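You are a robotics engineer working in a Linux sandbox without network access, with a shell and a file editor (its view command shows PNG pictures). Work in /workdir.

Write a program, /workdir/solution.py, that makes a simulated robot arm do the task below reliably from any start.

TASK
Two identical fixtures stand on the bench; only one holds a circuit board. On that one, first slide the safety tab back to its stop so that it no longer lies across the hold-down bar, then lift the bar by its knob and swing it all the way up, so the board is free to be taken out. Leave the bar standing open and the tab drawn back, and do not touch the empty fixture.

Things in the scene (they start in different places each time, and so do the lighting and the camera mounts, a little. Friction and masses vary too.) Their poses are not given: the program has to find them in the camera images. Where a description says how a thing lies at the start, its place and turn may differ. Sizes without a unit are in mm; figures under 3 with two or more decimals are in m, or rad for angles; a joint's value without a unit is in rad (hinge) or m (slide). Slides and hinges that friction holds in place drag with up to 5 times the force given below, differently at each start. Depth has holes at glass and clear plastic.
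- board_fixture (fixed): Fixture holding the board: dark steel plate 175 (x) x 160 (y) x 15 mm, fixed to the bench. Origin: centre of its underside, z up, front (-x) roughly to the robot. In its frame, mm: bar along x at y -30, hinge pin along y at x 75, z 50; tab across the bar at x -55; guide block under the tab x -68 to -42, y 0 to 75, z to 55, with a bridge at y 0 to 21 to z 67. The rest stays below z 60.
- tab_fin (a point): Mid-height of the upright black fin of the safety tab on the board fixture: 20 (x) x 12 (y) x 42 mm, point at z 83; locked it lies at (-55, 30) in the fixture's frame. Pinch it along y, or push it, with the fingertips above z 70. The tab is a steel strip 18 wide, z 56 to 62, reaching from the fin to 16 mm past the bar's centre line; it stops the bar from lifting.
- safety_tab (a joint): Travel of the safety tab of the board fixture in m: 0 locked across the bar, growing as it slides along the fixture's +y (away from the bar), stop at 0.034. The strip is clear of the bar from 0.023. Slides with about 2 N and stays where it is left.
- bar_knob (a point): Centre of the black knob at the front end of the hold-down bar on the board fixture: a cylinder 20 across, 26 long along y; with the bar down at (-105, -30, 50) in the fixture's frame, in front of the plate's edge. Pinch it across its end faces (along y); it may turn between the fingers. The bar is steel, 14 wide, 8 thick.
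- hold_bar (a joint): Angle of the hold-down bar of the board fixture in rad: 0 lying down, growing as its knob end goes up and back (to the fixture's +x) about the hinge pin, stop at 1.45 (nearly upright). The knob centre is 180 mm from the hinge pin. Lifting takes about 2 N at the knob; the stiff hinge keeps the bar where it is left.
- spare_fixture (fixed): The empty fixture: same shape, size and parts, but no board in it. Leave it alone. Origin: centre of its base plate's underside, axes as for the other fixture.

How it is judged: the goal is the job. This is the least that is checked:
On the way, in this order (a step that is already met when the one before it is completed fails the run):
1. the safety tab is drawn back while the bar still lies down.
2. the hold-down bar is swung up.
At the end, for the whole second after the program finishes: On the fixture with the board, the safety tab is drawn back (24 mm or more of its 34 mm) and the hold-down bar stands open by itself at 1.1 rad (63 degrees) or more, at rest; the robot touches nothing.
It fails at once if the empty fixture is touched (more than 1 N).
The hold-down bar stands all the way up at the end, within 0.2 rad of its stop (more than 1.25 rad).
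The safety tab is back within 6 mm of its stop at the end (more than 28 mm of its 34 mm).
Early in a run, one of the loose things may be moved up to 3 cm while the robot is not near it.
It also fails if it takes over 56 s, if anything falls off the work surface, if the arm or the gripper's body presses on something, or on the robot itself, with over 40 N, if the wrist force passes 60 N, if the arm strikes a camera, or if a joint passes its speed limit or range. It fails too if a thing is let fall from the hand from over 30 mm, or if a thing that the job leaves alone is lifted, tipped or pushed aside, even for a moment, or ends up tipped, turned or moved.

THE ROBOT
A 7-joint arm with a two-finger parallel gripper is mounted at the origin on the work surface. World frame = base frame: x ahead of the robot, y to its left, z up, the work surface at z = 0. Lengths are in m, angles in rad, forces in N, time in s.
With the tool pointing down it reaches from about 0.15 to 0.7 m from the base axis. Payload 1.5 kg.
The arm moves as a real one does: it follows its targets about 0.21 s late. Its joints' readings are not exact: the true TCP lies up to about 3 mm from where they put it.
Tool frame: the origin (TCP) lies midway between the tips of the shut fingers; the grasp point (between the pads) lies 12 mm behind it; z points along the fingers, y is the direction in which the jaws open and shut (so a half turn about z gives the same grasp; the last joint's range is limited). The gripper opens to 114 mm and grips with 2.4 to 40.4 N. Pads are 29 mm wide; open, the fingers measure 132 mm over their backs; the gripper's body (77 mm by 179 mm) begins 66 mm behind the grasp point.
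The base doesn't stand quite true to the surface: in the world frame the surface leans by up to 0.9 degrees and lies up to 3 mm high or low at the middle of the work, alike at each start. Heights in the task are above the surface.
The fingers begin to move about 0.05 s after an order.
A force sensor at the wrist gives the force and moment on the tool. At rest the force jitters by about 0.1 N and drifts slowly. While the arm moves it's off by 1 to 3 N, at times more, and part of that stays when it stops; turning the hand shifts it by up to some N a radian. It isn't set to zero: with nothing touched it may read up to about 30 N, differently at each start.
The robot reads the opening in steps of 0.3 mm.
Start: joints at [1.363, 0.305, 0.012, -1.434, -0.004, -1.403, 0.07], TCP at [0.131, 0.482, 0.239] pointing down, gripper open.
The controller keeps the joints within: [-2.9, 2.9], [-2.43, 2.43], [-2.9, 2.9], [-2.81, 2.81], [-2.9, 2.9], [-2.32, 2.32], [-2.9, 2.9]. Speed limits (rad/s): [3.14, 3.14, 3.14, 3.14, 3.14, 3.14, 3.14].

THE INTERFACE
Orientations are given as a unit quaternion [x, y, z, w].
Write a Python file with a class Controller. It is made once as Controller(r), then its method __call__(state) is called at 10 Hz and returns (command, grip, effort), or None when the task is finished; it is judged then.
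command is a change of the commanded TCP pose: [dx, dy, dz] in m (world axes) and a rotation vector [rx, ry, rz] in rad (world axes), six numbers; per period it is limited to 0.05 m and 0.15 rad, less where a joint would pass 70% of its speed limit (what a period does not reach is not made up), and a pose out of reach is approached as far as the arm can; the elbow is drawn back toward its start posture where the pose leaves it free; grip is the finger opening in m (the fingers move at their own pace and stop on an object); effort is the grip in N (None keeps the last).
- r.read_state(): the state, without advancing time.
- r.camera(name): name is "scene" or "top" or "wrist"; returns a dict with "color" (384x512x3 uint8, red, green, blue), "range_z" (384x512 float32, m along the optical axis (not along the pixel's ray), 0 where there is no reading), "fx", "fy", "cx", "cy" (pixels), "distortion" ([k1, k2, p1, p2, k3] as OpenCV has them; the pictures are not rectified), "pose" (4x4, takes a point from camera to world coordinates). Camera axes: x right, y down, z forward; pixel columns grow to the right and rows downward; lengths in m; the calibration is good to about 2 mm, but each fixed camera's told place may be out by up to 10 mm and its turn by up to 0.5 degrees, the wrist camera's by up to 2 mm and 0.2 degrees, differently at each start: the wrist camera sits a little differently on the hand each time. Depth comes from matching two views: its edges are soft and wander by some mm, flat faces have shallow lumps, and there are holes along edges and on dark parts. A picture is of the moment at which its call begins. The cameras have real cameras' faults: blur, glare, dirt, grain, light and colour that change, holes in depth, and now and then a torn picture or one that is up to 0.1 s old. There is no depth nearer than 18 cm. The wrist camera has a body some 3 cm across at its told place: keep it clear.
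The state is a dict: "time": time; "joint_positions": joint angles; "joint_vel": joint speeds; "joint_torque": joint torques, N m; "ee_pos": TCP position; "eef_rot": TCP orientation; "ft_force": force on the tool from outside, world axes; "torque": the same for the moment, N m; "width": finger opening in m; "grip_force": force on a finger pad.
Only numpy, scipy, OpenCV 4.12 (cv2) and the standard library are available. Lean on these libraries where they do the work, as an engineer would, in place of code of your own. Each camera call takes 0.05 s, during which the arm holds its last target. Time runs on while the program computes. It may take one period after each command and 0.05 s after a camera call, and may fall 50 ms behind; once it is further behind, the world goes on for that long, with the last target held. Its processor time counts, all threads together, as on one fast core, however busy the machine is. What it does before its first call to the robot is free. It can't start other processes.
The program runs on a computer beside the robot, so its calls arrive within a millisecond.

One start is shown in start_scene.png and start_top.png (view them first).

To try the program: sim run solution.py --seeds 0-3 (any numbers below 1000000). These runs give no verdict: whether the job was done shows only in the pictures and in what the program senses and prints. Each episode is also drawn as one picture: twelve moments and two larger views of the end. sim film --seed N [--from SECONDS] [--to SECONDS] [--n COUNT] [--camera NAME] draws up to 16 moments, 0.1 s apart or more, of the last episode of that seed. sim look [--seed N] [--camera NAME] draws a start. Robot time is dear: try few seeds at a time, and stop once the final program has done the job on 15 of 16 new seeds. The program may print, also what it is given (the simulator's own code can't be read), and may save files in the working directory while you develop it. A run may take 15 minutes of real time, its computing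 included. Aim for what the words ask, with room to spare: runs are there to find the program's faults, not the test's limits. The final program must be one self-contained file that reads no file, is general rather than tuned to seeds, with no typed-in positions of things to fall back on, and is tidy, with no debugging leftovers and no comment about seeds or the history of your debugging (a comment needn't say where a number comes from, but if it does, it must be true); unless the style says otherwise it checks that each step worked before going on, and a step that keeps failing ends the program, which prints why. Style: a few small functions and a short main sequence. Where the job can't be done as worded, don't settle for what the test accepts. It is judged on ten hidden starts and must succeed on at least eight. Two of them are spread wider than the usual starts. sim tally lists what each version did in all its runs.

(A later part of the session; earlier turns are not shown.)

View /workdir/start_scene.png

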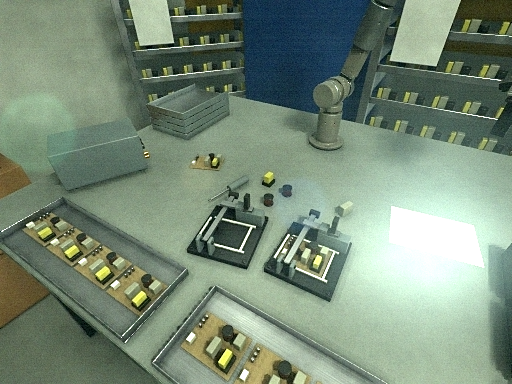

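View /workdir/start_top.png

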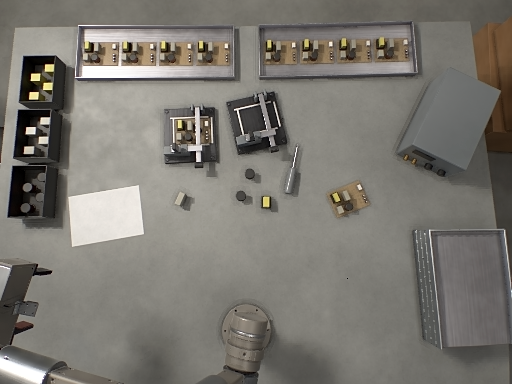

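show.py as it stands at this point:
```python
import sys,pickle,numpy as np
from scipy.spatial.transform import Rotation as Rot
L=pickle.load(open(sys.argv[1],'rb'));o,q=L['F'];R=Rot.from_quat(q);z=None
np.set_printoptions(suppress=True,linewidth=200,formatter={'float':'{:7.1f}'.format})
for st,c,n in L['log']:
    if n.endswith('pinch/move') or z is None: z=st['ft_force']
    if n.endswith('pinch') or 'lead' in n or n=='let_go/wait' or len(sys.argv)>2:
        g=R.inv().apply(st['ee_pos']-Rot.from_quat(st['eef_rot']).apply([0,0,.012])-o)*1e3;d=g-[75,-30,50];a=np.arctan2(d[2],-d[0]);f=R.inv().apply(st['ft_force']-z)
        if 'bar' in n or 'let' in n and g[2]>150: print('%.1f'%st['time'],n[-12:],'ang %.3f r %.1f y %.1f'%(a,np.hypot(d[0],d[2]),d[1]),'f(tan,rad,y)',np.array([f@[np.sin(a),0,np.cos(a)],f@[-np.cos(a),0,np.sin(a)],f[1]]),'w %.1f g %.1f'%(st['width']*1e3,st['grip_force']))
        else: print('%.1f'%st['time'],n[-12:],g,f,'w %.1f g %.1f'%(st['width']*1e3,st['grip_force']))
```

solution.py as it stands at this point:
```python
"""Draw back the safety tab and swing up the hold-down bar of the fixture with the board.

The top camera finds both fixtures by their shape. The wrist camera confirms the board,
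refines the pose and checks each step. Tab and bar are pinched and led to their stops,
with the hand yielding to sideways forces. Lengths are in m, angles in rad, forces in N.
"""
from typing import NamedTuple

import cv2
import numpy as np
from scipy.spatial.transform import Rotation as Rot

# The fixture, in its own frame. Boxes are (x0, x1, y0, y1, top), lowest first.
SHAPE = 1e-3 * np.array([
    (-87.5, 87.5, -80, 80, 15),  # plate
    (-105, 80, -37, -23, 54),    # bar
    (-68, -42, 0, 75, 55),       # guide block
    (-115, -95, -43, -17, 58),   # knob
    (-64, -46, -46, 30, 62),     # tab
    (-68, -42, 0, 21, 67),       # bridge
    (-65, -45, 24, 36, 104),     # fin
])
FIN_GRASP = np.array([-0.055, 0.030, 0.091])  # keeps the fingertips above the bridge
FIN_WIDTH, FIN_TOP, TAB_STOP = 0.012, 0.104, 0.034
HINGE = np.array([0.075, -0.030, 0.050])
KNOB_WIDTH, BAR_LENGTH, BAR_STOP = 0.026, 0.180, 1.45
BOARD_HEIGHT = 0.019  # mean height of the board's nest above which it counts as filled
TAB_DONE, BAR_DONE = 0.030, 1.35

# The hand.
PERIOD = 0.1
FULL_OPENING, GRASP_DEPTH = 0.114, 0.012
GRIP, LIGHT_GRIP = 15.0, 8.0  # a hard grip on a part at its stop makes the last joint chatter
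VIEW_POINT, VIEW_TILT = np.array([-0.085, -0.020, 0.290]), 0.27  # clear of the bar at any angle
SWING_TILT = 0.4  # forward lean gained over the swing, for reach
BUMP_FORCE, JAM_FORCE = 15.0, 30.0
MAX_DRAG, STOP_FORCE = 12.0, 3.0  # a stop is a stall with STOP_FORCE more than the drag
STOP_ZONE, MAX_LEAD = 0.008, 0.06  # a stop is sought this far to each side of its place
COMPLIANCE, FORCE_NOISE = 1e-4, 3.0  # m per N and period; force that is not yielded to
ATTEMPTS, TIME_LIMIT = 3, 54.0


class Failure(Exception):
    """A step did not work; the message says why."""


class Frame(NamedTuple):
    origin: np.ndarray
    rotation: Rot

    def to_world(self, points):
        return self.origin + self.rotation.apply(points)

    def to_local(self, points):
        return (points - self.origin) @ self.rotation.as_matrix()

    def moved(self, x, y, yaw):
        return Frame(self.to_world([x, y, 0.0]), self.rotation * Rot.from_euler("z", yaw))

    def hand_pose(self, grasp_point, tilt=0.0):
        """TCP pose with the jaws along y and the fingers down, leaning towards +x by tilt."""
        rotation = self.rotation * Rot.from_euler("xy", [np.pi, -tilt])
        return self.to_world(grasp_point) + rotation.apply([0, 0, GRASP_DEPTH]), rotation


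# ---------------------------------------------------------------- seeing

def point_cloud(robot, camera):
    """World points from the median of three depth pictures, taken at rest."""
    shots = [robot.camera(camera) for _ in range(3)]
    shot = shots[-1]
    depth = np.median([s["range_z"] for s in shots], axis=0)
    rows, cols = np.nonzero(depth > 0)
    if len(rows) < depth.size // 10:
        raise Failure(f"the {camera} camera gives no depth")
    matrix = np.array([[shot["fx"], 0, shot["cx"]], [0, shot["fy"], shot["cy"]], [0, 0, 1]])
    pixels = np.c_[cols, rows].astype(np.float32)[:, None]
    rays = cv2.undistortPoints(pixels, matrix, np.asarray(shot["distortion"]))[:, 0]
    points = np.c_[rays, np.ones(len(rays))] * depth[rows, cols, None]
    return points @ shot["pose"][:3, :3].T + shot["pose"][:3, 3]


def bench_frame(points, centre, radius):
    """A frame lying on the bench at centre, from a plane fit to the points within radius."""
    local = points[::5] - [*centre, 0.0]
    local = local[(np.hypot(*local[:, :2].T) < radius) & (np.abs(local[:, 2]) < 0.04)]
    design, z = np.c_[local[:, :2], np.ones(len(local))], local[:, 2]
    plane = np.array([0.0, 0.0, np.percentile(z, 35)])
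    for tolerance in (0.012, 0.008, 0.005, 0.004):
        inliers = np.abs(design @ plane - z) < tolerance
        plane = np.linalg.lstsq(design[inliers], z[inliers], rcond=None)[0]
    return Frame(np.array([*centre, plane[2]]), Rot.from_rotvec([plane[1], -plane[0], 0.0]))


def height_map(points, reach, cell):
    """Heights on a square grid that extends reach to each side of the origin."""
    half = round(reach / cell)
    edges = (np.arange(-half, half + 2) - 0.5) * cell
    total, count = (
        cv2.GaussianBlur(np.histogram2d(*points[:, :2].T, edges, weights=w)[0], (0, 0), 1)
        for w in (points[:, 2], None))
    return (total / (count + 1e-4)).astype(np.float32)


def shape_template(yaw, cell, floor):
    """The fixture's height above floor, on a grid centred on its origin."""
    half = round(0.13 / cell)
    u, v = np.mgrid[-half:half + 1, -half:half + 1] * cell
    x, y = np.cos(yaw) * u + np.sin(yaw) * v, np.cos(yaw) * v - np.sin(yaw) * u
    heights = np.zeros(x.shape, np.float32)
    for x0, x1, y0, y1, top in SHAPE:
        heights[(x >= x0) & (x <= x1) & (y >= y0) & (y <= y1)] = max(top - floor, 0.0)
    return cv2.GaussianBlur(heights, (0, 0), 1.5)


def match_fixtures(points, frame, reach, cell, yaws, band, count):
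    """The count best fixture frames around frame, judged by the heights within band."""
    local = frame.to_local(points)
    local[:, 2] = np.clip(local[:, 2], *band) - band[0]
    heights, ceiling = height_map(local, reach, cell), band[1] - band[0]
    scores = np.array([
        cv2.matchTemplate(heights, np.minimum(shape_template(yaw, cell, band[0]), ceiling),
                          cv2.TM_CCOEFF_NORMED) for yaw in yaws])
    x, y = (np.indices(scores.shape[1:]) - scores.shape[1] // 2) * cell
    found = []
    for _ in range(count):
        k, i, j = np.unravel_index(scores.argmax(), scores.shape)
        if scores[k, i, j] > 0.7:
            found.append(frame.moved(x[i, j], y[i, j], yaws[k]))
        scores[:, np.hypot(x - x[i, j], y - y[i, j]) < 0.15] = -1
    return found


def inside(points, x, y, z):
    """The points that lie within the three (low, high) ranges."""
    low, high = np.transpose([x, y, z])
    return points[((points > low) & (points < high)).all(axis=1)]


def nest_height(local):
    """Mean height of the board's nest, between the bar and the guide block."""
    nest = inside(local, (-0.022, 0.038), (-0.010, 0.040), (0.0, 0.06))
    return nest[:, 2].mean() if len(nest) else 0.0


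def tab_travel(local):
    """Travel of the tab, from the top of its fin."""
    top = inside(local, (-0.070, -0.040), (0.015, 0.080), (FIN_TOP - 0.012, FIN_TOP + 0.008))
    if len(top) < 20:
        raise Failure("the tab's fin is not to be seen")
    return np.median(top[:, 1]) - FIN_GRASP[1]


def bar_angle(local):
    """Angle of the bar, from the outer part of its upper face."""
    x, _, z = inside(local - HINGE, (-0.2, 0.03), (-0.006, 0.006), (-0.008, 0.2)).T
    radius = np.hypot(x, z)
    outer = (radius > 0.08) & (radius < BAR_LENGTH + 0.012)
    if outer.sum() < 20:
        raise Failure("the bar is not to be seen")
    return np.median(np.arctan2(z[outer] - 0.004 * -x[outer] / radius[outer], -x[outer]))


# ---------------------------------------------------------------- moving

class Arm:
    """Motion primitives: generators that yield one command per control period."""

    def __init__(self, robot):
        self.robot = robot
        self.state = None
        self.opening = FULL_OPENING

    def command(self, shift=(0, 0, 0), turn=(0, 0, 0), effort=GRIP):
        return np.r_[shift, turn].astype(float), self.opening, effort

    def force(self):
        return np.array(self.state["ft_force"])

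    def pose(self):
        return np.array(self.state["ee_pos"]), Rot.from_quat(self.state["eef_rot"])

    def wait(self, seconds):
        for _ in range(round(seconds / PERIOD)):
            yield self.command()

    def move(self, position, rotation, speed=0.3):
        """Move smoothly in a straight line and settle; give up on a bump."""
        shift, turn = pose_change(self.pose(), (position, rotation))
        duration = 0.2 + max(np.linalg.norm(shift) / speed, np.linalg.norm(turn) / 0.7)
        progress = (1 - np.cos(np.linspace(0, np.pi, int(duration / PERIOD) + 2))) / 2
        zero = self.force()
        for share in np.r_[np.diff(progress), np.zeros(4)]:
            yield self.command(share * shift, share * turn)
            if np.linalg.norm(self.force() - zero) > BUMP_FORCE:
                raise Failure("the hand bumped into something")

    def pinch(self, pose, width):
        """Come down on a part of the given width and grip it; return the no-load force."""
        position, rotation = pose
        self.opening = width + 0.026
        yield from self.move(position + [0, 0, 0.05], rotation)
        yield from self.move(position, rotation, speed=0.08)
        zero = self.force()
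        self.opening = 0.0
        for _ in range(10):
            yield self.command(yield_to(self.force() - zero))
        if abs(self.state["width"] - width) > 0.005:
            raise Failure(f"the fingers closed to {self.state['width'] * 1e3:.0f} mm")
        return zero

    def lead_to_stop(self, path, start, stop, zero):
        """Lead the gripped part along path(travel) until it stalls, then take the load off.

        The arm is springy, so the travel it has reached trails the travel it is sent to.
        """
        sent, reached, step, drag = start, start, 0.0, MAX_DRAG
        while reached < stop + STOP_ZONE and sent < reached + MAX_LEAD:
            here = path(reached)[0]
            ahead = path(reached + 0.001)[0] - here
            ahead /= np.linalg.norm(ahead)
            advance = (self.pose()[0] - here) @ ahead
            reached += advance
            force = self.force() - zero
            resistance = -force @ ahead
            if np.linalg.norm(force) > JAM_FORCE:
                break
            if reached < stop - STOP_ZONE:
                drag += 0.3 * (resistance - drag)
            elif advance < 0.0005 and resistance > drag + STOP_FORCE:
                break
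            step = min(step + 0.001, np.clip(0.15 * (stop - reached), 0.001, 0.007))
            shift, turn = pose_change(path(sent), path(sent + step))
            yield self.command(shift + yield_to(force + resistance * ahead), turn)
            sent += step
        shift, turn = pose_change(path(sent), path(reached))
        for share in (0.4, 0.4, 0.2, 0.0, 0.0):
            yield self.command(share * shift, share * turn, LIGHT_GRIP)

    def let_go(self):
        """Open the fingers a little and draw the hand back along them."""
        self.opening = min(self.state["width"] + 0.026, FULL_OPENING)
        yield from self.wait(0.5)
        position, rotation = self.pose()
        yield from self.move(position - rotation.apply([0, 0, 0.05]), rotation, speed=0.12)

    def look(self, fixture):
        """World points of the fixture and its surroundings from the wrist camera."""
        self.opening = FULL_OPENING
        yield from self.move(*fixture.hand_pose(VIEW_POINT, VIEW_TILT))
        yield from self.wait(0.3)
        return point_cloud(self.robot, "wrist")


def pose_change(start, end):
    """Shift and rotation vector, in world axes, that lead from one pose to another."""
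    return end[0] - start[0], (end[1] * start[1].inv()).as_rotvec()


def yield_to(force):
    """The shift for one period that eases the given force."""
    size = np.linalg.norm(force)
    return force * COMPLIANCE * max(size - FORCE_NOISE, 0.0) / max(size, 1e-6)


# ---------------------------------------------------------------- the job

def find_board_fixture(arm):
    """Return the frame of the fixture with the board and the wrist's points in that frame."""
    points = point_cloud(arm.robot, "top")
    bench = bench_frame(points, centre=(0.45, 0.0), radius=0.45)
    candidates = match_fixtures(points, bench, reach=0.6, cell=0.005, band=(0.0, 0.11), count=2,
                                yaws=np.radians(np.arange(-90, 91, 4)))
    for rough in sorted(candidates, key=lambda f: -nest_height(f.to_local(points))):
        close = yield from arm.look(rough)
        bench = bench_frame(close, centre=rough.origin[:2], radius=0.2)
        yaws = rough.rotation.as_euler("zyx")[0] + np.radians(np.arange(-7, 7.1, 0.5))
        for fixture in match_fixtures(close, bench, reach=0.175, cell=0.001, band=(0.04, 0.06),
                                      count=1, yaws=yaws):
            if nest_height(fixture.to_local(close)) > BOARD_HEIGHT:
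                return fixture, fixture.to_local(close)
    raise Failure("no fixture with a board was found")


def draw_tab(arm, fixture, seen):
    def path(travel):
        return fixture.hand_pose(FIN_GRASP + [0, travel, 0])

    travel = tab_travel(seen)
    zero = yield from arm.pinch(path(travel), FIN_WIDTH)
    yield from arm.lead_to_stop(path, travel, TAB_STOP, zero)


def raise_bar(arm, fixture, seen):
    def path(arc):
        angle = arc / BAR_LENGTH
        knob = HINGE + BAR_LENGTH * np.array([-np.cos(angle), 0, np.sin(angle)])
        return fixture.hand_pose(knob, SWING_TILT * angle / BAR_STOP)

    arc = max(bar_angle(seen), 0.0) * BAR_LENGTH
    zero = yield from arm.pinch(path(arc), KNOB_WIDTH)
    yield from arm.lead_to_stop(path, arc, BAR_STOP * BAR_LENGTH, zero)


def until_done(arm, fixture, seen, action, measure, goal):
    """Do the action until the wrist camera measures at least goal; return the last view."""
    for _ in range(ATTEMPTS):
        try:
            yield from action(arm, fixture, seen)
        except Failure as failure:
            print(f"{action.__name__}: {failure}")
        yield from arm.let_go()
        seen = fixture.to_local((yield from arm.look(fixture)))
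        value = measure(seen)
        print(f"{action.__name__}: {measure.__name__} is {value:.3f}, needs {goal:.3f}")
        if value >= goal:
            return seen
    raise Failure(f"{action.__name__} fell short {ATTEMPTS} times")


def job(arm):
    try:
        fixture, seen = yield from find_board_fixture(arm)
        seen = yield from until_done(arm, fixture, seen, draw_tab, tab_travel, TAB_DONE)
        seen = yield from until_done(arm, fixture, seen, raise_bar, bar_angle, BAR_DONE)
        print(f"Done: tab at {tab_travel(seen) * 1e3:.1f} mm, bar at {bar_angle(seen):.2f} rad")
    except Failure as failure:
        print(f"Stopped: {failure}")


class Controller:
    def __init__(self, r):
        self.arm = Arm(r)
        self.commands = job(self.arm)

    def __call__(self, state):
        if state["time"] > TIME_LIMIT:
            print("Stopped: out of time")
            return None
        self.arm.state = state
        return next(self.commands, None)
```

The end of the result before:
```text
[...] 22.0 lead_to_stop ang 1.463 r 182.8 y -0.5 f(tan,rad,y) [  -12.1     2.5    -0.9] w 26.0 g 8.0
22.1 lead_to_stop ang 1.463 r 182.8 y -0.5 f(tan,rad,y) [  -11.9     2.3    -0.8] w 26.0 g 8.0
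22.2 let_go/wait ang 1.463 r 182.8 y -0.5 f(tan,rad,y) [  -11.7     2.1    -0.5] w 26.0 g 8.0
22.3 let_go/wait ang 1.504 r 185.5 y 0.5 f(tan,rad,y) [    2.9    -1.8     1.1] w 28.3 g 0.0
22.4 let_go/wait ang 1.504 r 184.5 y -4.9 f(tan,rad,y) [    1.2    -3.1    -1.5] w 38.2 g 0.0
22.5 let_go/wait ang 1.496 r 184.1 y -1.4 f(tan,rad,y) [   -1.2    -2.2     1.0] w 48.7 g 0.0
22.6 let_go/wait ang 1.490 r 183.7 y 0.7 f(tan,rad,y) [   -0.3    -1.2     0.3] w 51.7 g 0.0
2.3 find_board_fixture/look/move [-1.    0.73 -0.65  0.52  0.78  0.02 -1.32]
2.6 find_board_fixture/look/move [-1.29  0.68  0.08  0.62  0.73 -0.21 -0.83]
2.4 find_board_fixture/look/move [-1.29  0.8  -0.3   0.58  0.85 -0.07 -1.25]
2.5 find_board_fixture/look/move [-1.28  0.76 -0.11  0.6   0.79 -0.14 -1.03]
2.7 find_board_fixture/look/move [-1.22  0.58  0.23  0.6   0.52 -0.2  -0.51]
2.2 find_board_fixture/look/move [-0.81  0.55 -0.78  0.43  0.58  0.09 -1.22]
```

```bash
cd /workdir; python3 - <<'E'
s=open('solution.py').read()
a=s.index('def shape_template');b=s.index('def inside')
s=s[:a]+'''def shape_template(cell, band):
    """The fixture's heights within band, on a close-fitting grid centred on its origin."""
    rows, cols = round(0.125 / cell), round(0.095 / cell)
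    x, y = np.mgrid[-rows:rows + 1, -cols:cols + 1] * cell
    heights = np.zeros(x.shape, np.float32)
    for x0, x1, y0, y1, top in SHAPE:
        heights[(x >= x0) & (x <= x1) & (y >= y0) & (y <= y1)] = np.clip(top, *band) - band[0]
    return cv2.GaussianBlur(heights, (0, 0), 1.5)


def turned(grid, yaw):
    """The grid turned about its centre by yaw."""
    size = grid.shape[::-1]
    centre = [(n - 1) / 2 for n in size]
    return cv2.warpAffine(grid, cv2.getRotationMatrix2D(centre, np.degrees(yaw), 1.0), size)


def match_fixtures(points, frame, reach, cell, yaws, band, count):
    """Up to count fixture frames around frame, judged by the heights within band."""
    local = frame.to_local(points)
    local[:, 2] = np.clip(local[:, 2], *band) - band[0]
    heights, template = height_map(local, reach, cell), shape_template(cell, band)
    scores = np.array([
        turned(cv2.matchTemplate(turned(heights, -yaw), template, cv2.TM_CCOEFF_NORMED), yaw)
        for yaw in yaws])
    x, y = ((index - index.mean()) * cell for index in np.indices(scores.shape[1:]))
    found = []
    for _ in range(count):
        k, i, j = np.unravel_index(scores.argmax(), scores.shape)
        if scores[k, i, j] > MIN_MATCH:
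            found.append(frame.moved(x[i, j], y[i, j], yaws[k]))
        scores[:, np.hypot(x - x[i, j], y - y[i, j]) < 0.15] = -1
    return found


'''+s[b:]
s=s.replace("TAB_DONE, BAR_DONE =","MIN_MATCH = 0.7  # least correlation between the heights seen and SHAPE\nTAB_DONE, BAR_DONE =")
s=s.replace("reach=0.6,","reach=0.65,")
open('solution.py','w').write(s)
open('sol_dbg.py','w').write(s.replace("        if scores[k, i, j] > MIN","        print('%.2f'%scores[k,i,j],end=' ')\n        if scores[k, i, j] > MIN"))
E
cat > off3.py <<'E'
from sol_dbg import *
import pickle,glob,sys
np.set_printoptions(suppress=True,precision=1,linewidth=200)
for f in sys.argv[1:]:
    L=pickle.load(open(f,'rb'));F=Frame(L['F'][0],Rot.from_quat(L['F'][1]))
    P=L['cl'][0][1].astype(float);b=bench_frame(P,(.45,0),.45)
    C=match_fixtures(P,b,.65,.005,np.radians(np.arange(-90,91,4)),(0,.11),3)[:2]
    C.sort(key=lambda c:-nest_height(c.to_local(P)));c=C[0]
    print('nest',np.array([1e3*nest_height(c.to_local(P)) for c in C]),'err',F.to_local(c.origin)*1e3,'%.1f'%np.degrees((F.rotation.inv()*c.rotation).as_rotvec()[2]),end=' | ')
    l=c.to_local(P);t=l[l[:,2]>.095];t=t[np.hypot(t[:,0]+.055,t[:,1]-.03)>.04]
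    print('clear %.0f'%(1e3*np.hypot(np.maximum(abs(t[:,0]+.105)-.0385,0),np.maximum(abs(t[:,1]+.03)-.09,0)).min()),end=' | ')
    W=L['cl'][1][1].astype(float);b=bench_frame(W,c.origin[:2],.2)
    G,=match_fixtures(W,b,.175,.001,c.rotation.as_euler('zyx')[0]+np.radians(np.arange(-7,7.1,.5)),(.04,.06),1)
    print(F.to_local(G.origin)*1e3,'%.1f'%np.degrees((F.rotation.inv()*G.rotation).as_rotvec()[2]),end=' | ')
    for _,W in L['cl'][1:]:
        l=F.to_local(W)
        for lo in(.012,.005):
            t=inside(l,(-.07,-.04),(.015,.08),(FIN_TOP-lo,FIN_TOP+.008));print('%d:%.1f'%(len(t),np.median(t[:,1])*1e3-30),end=' ')
        print(';',end='')
    print()
E
python3 off3.py $(ls l_*|tail -6)
```

```text
0.96 0.95 0.68 nest [27.8 13.3] err [11.4  6.3  1.6] 0.5 | clear 209 | 0.91 [ 0. -0.  0.] -0.0 | 146:-0.1 113:0.2 ;139:33.4 98:34.4 ;160:33.4 112:33.6 ;
0.96 0.95 0.68 nest [27.8 13.3] err [11.4  6.3  1.6] 0.5 | clear 209 | 0.91 [ 0. -0.  0.] -0.0 | 146:-0.1 113:0.2 ;146:5.7 102:5.3 ;153:33.7 104:33.7 ;156:33.7 106:34.0 ;
0.96 0.93 0.68 nest [29.8 15.2] err [15.9  8.4  9.2] -0.5 | clear 205 | 0.91 [0. 0. 0.] -0.0 | 153:4.0 109:4.0 ;158:33.6 116:33.6 ;164:33.0 119:33.8 ;
0.95 0.94 0.70 nest [29.9 16.4] err [  2.3   9.8 -10.9] 0.5 | clear 39 | 0.91 [0. 0. 0.] 0.0 | 182:2.9 133:2.9 ;185:32.2 139:32.9 ;182:32.5 142:33.0 ;
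0.94 0.93 0.68 nest [30.  15.4] err [ 2.3 -4.9  1.1] 1.5 | clear 215 | 0.92 [ 0. -0.  0.] 0.0 | 157:2.6 118:2.6 ;165:32.9 120:32.9 ;178:33.5 132:33.7 ;
0.94 0.93 0.69 nest [30.4 15.8] err [ -2.3   2.8 -17. ] -2.5 | clear 224 | 0.90 [-0. -0. -0.] -0.0 | 163:3.7 115:3.5 ;144:32.6 100:32.6 ;144:31.8 98:31.8 ;
```

```bash
cd /workdir; python3 - <<'E'
s=open('solution.py').read()
a=s.index('def tab_travel')
s=s[:a]+'''def tab_travel(local):
    """Travel of the tab, from the top of its fin; None if that is not seen."""
    top = inside(local, (-0.070, -0.040), (0.015, 0.080), (FIN_TOP - 0.008, FIN_TOP + 0.008))
    return np.median(top[:, 1]) - FIN_GRASP[1] if len(top) >= MIN_POINTS else None


def bar_angle(local):
    """Angle of the bar, from the outer part of its upper face; None if that is not seen."""
    x, _, z = inside(local - HINGE, (-0.2, 0.03), (-0.006, 0.006), (-0.008, 0.2)).T
    radius = np.hypot(x, z)
    outer = (radius > 0.08) & (radius < BAR_LENGTH)
    angles = np.arctan2(z[outer], -x[outer]) - BAR_THICKNESS / 2 / radius[outer]
    return np.median(angles) if len(angles) >= MIN_POINTS else None


# ---------------------------------------------------------------- moving

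def pose_change(start, end):
    """Shift and rotation vector, in world axes, that lead from one pose to another."""
    return end[0] - start[0], (end[1] * start[1].inv()).as_rotvec()


def unit(vector):
    return vector / max(np.linalg.norm(vector), 1e-9)


def yield_to(force):
    """The shift for one period that eases the given force."""
    return unit(force) * COMPLIANCE * max(np.linalg.norm(force) - FORCE_NOISE, 0.0)


class Arm:
    """Motion primitives: generators that yield one command per control period."""

    def __init__(self, robot):
        self.robot = robot
        self.state = robot.read_state()
        self.no_load = np.array(self.state["ft_force"])
        self.opening = FULL_OPENING

    def command(self, shift=(0, 0, 0), turn=(0, 0, 0), effort=GRIP):
        return np.r_[shift, turn].astype(float), self.opening, effort

    def force(self):
        return self.state["ft_force"] - self.no_load

    def pose(self):
        return np.array(self.state["ee_pos"]), Rot.from_quat(self.state["eef_rot"])

    def wait(self, seconds):
        for _ in range(round(seconds / PERIOD)):
            yield self.command()

    def glide(self, shift, turn, speed):
        """Shift and turn the hand smoothly and settle; on a bump, stop pushing and give up."""
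        duration = 0.2 + max(np.linalg.norm(shift) / speed, np.linalg.norm(turn) / 0.7)
        progress = (1 - np.cos(np.linspace(0, np.pi, int(duration / PERIOD) + 2))) / 2
        sent = self.pose()[0]
        for share in np.r_[np.diff(progress), np.zeros(4)]:
            yield self.command(share * shift, share * turn)
            sent += share * shift
            if -self.force() @ unit(shift) > BUMP_FORCE:
                yield self.command(self.pose()[0] - sent)
                raise Failure("the hand bumped into something")

    def move(self, position, rotation, speed=0.25):
        """Bring the free hand to a pose in a straight line, and zero the force there."""
        for _ in range(ATTEMPTS + 1):
            shift, turn = pose_change(self.pose(), (position, rotation))
            if np.linalg.norm(shift) < 0.005 and np.linalg.norm(turn) < 0.04:
                self.no_load = np.array(self.state["ft_force"])
                return
            yield from self.glide(shift, turn, speed)
        raise Failure("the hand does not get to its target")

    def pinch(self, position, rotation, width):
        """Come down on a part of the given width and grip it."""
        self.opening = width + FINGER_ROOM
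        yield from self.move(position + [0, 0, 0.05], rotation)
        yield from self.move(position, rotation, speed=0.06)
        self.opening = 0.0
        for _ in range(8):
            yield self.command(yield_to(self.force()))
        if abs(self.state["width"] - width) > 0.005:
            raise Failure(f"the fingers closed to {self.state['width'] * 1e3:.0f} mm")

    def lead_to_stop(self, path, start, stop):
        """Lead the gripped part along path(travel) until it stalls, then take the load off.

        The arm is springy, so the travel it has reached trails the travel it is sent to.
        """
        sent, reached, step, drag = start, start, 0.0, MAX_DRAG
        while (reached < stop + STOP_ZONE and sent < reached + MAX_LEAD
               and np.linalg.norm(self.force()) < JAM_FORCE):
            here = path(reached)[0]
            ahead = unit(path(reached + 0.001)[0] - here)
            advance, resistance = (self.pose()[0] - here) @ ahead, -self.force() @ ahead
            reached += advance
            if reached < stop - STOP_ZONE:
                drag += 0.3 * (resistance - drag)
            elif advance < 0.0005 and resistance > drag + STOP_FORCE:
                break
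            step = min(step + 0.001, np.clip(0.15 * (stop - reached), 0.001, 0.007))
            shift, turn = pose_change(path(sent), path(sent + step))
            yield self.command(shift + yield_to(self.force() + resistance * ahead), turn)
            sent += step
        shift, turn = pose_change(path(sent), path(reached))
        for share in (0.4, 0.4, 0.2, 0.0, 0.0):
            yield self.command(share * shift, share * turn, LIGHT_GRIP)

    def let_go(self):
        """Open the fingers a little and draw the hand back along them."""
        self.opening = min(self.state["width"] + FINGER_ROOM, FULL_OPENING)
        yield from self.wait(0.5)
        yield from self.glide(self.pose()[1].apply([0, 0, -0.055]), np.zeros(3), speed=0.12)

    def look(self, fixture):
        """World points of the fixture and its surroundings from the wrist camera."""
        self.opening = FULL_OPENING
        yield from self.move(*fixture.hand_pose(VIEW_POINT, VIEW_TILT))
        yield from self.wait(0.3)
        return point_cloud(self.robot, "wrist")


# ---------------------------------------------------------------- the job

def find_board_fixture(arm):
    """Find the fixtures from above; return the one in which the wrist camera sees a board."""
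    points = point_cloud(arm.robot, "top")
    bench = bench_frame(points, centre=(0.45, 0.0), radius=0.45)
    candidates = match_fixtures(points, bench, reach=0.65, cell=0.005, band=(0.0, 0.11), count=2,
                                yaws=np.radians(np.arange(-90, 91, 4)))
    candidates.sort(key=lambda rough: -nest_height(rough.to_local(points)))
    for rough in 2 * candidates:
        close = yield from arm.look(rough)
        bench = bench_frame(close, centre=rough.origin[:2], radius=0.2)
        yaws = rough.rotation.as_euler("zyx")[0] + np.radians(np.arange(-7, 7.1, 0.5))
        for fixture in match_fixtures(close, bench, reach=0.175, cell=0.001, band=(0.04, 0.06),
                                      count=1, yaws=yaws):
            if nest_height(fixture.to_local(close)) > BOARD_HEIGHT:
                return fixture
    raise Failure("no fixture with a board was found")


def draw_tab(arm, fixture, start):
    def path(travel):
        return fixture.hand_pose(FIN_GRASP + [0, travel, 0])

    yield from arm.pinch(*path(start), FIN_WIDTH)
    yield from arm.lead_to_stop(path, start, TAB_STOP)


def raise_bar(arm, fixture, start):
    def path(arc):
        angle = arc / BAR_LENGTH
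        knob = HINGE + BAR_LENGTH * np.array([-np.cos(angle), 0, np.sin(angle)])
        return fixture.hand_pose(knob, SWING_TILT * angle / BAR_STOP)

    start_arc = max(start, 0.0) * BAR_LENGTH
    yield from arm.pinch(*path(start_arc), KNOB_WIDTH)
    yield from arm.lead_to_stop(path, start_arc, BAR_STOP * BAR_LENGTH)


def measure(arm, fixture, gauge):
    """Read a gauge off the wrist camera's view of the fixture."""
    for _ in range(ATTEMPTS):
        value = gauge(fixture.to_local((yield from arm.look(fixture))))
        if value is not None:
            return value
    raise Failure(f"{gauge.__name__} cannot be seen")


def ensure(arm, fixture, gauge, goal, action):
    """Do the action until the gauge reads at least goal; return the reading."""
    for attempt in range(ATTEMPTS + 1):
        value = yield from measure(arm, fixture, gauge)
        if value >= goal:
            return value
        if attempt < ATTEMPTS:
            print(f"{action.__name__}, attempt {attempt + 1}: {gauge.__name__} is {value:.3f}")
            try:
                yield from action(arm, fixture, value)
            except Failure as failure:
                print(f"{action.__name__}: {failure}")
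            yield from arm.let_go()
    raise Failure(f"{gauge.__name__} is still {value:.3f} after {ATTEMPTS} attempts")


def job(arm):
    try:
        fixture = yield from find_board_fixture(arm)
        yield from ensure(arm, fixture, tab_travel, TAB_DONE, draw_tab)
        angle = yield from ensure(arm, fixture, bar_angle, BAR_DONE, raise_bar)
        travel = yield from ensure(arm, fixture, tab_travel, TAB_DONE, draw_tab)
        print(f"Done: tab at {travel * 1e3:.1f} mm, bar at {angle:.2f} rad")
    except Failure as failure:
        print(f"Stopped: {failure}")


class Controller:
    def __init__(self, r):
        self.arm = Arm(r)
        self.commands = job(self.arm)

    def __call__(self, state):
        if state["time"] > TIME_LIMIT:
            print("Stopped: out of time")
            return None
        self.arm.state = state
        return next(self.commands, None)
'''
a=s.index('KNOB_WIDTH, BAR_LENGTH');b=s.index('class Failure')
s=s[:a]+'''KNOB_WIDTH, BAR_LENGTH, BAR_THICKNESS, BAR_STOP = 0.026, 0.180, 0.008, 1.45

# What the cameras must show.
MIN_MATCH = 0.75      # correlation between the heights seen and SHAPE
MIN_POINTS = 20       # depth points on a part, to measure it
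BOARD_HEIGHT = 0.022  # mean height of the board's nest when it is filled
TAB_DONE, BAR_DONE = 0.030, 1.35

# The hand.
FULL_OPENING, FINGER_ROOM, GRASP_DEPTH = 0.114, 0.026, 0.012
GRIP, LIGHT_GRIP = 15.0, 8.0  # a hard grip on a part at its stop makes the last joint chatter
VIEW_POINT, VIEW_TILT = np.array([-0.085, -0.020, 0.290]), 0.27  # clear of the bar at any angle
SWING_TILT = 0.4  # forward lean gained over the swing, for reach

# Feeling the way.
BUMP_FORCE, JAM_FORCE = 15.0, 30.0
MAX_DRAG, STOP_FORCE = 12.0, 3.0     # a stop is a stall with STOP_FORCE more than the drag
STOP_ZONE = 0.008                    # a stop is sought this far to each side of its place
MAX_LEAD = 0.06                      # how far the target may run ahead of the hand
COMPLIANCE, FORCE_NOISE = 1e-4, 3.0  # m per N and period; force that is not yielded to

PERIOD, ATTEMPTS, TIME_LIMIT = 0.1, 3, 54.0


'''+s[b:]
open('solution.py','w').write(s)
t=open('tail.py').read()
a=t.index('def find_board');b=t.index('def point_cloud')
t=t[:a]+'''def find_board_fixture(arm):
    F=yield from _fb(arm); _L['F']=(F.origin,F.rotation.as_quat())
    print('fixture',F.origin.round(3).tolist(),F.rotation.as_euler('zyx',degrees=True).round(1))
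    return F
'''+t[b:]
open('tail.py','w').write(t)
# injected faults: first fin pinch lands a finger on the fin, first swing is cut short
f=s+t+'''
_n={'t':0,'b':0}; _dt=draw_tab; _ls=Arm.lead_to_stop
def draw_tab(arm,fixture,start):
    _n['t']+=1
    yield from _dt(arm,fixture,start+(.022 if _n['t']==1 else 0))
def _l(self,path,start,stop):
    if stop>.1:
        _n['b']+=1
        if _n['b']==1: stop=.13
    yield from _ls(self,path,start,stop)
Arm.lead_to_stop=_l
'''
open('exp.py','w').write(f)
E
sed -i "s/n.endswith('pinch\/move')/'pinch\/move' in n/" summ.py show.py
sim run exp.py --seeds 5; for s in $(seq 100 123); do sim look --seed $s --camera top; done >looks.txt; python3 -c "
import cv2,numpy as np
im=[cv2.imread(l.split()[-1])[:260,60:] for l in open('looks.txt')]
cv2.imwrite('m.png',np.vstack([np.hstack(im[i:i+4]) for i in range(0,24,4)]))"
```

View /workdir/m.png

```text
seed 5: ran (46.27 s, 0.22 s of it while the program computed)
  peaks (forces smoothed over 0.04 s; joint_speed as a share of its limit): {'wrist_N': 34.94, 'joint_speed': 0.33}
  printed:
    fixture [0.596, -0.207, -0.002] [ 7.  -0.6 -0.1]
    draw_tab, attempt 1: tab_travel is 0.005
    draw_tab: the hand bumped into something
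    draw_tab, attempt 2: tab_travel is -0.000
    raise_bar, attempt 1: bar_angle is -0.003
    raise_bar, attempt 2: bar_angle is 0.774
    Done: tab at 32.9 mm, bar at 1.39 rad
    l_1799213712960.pkl
seed 5 drawn, picture: /workdir/pics/film_11_5.png
1 run
```

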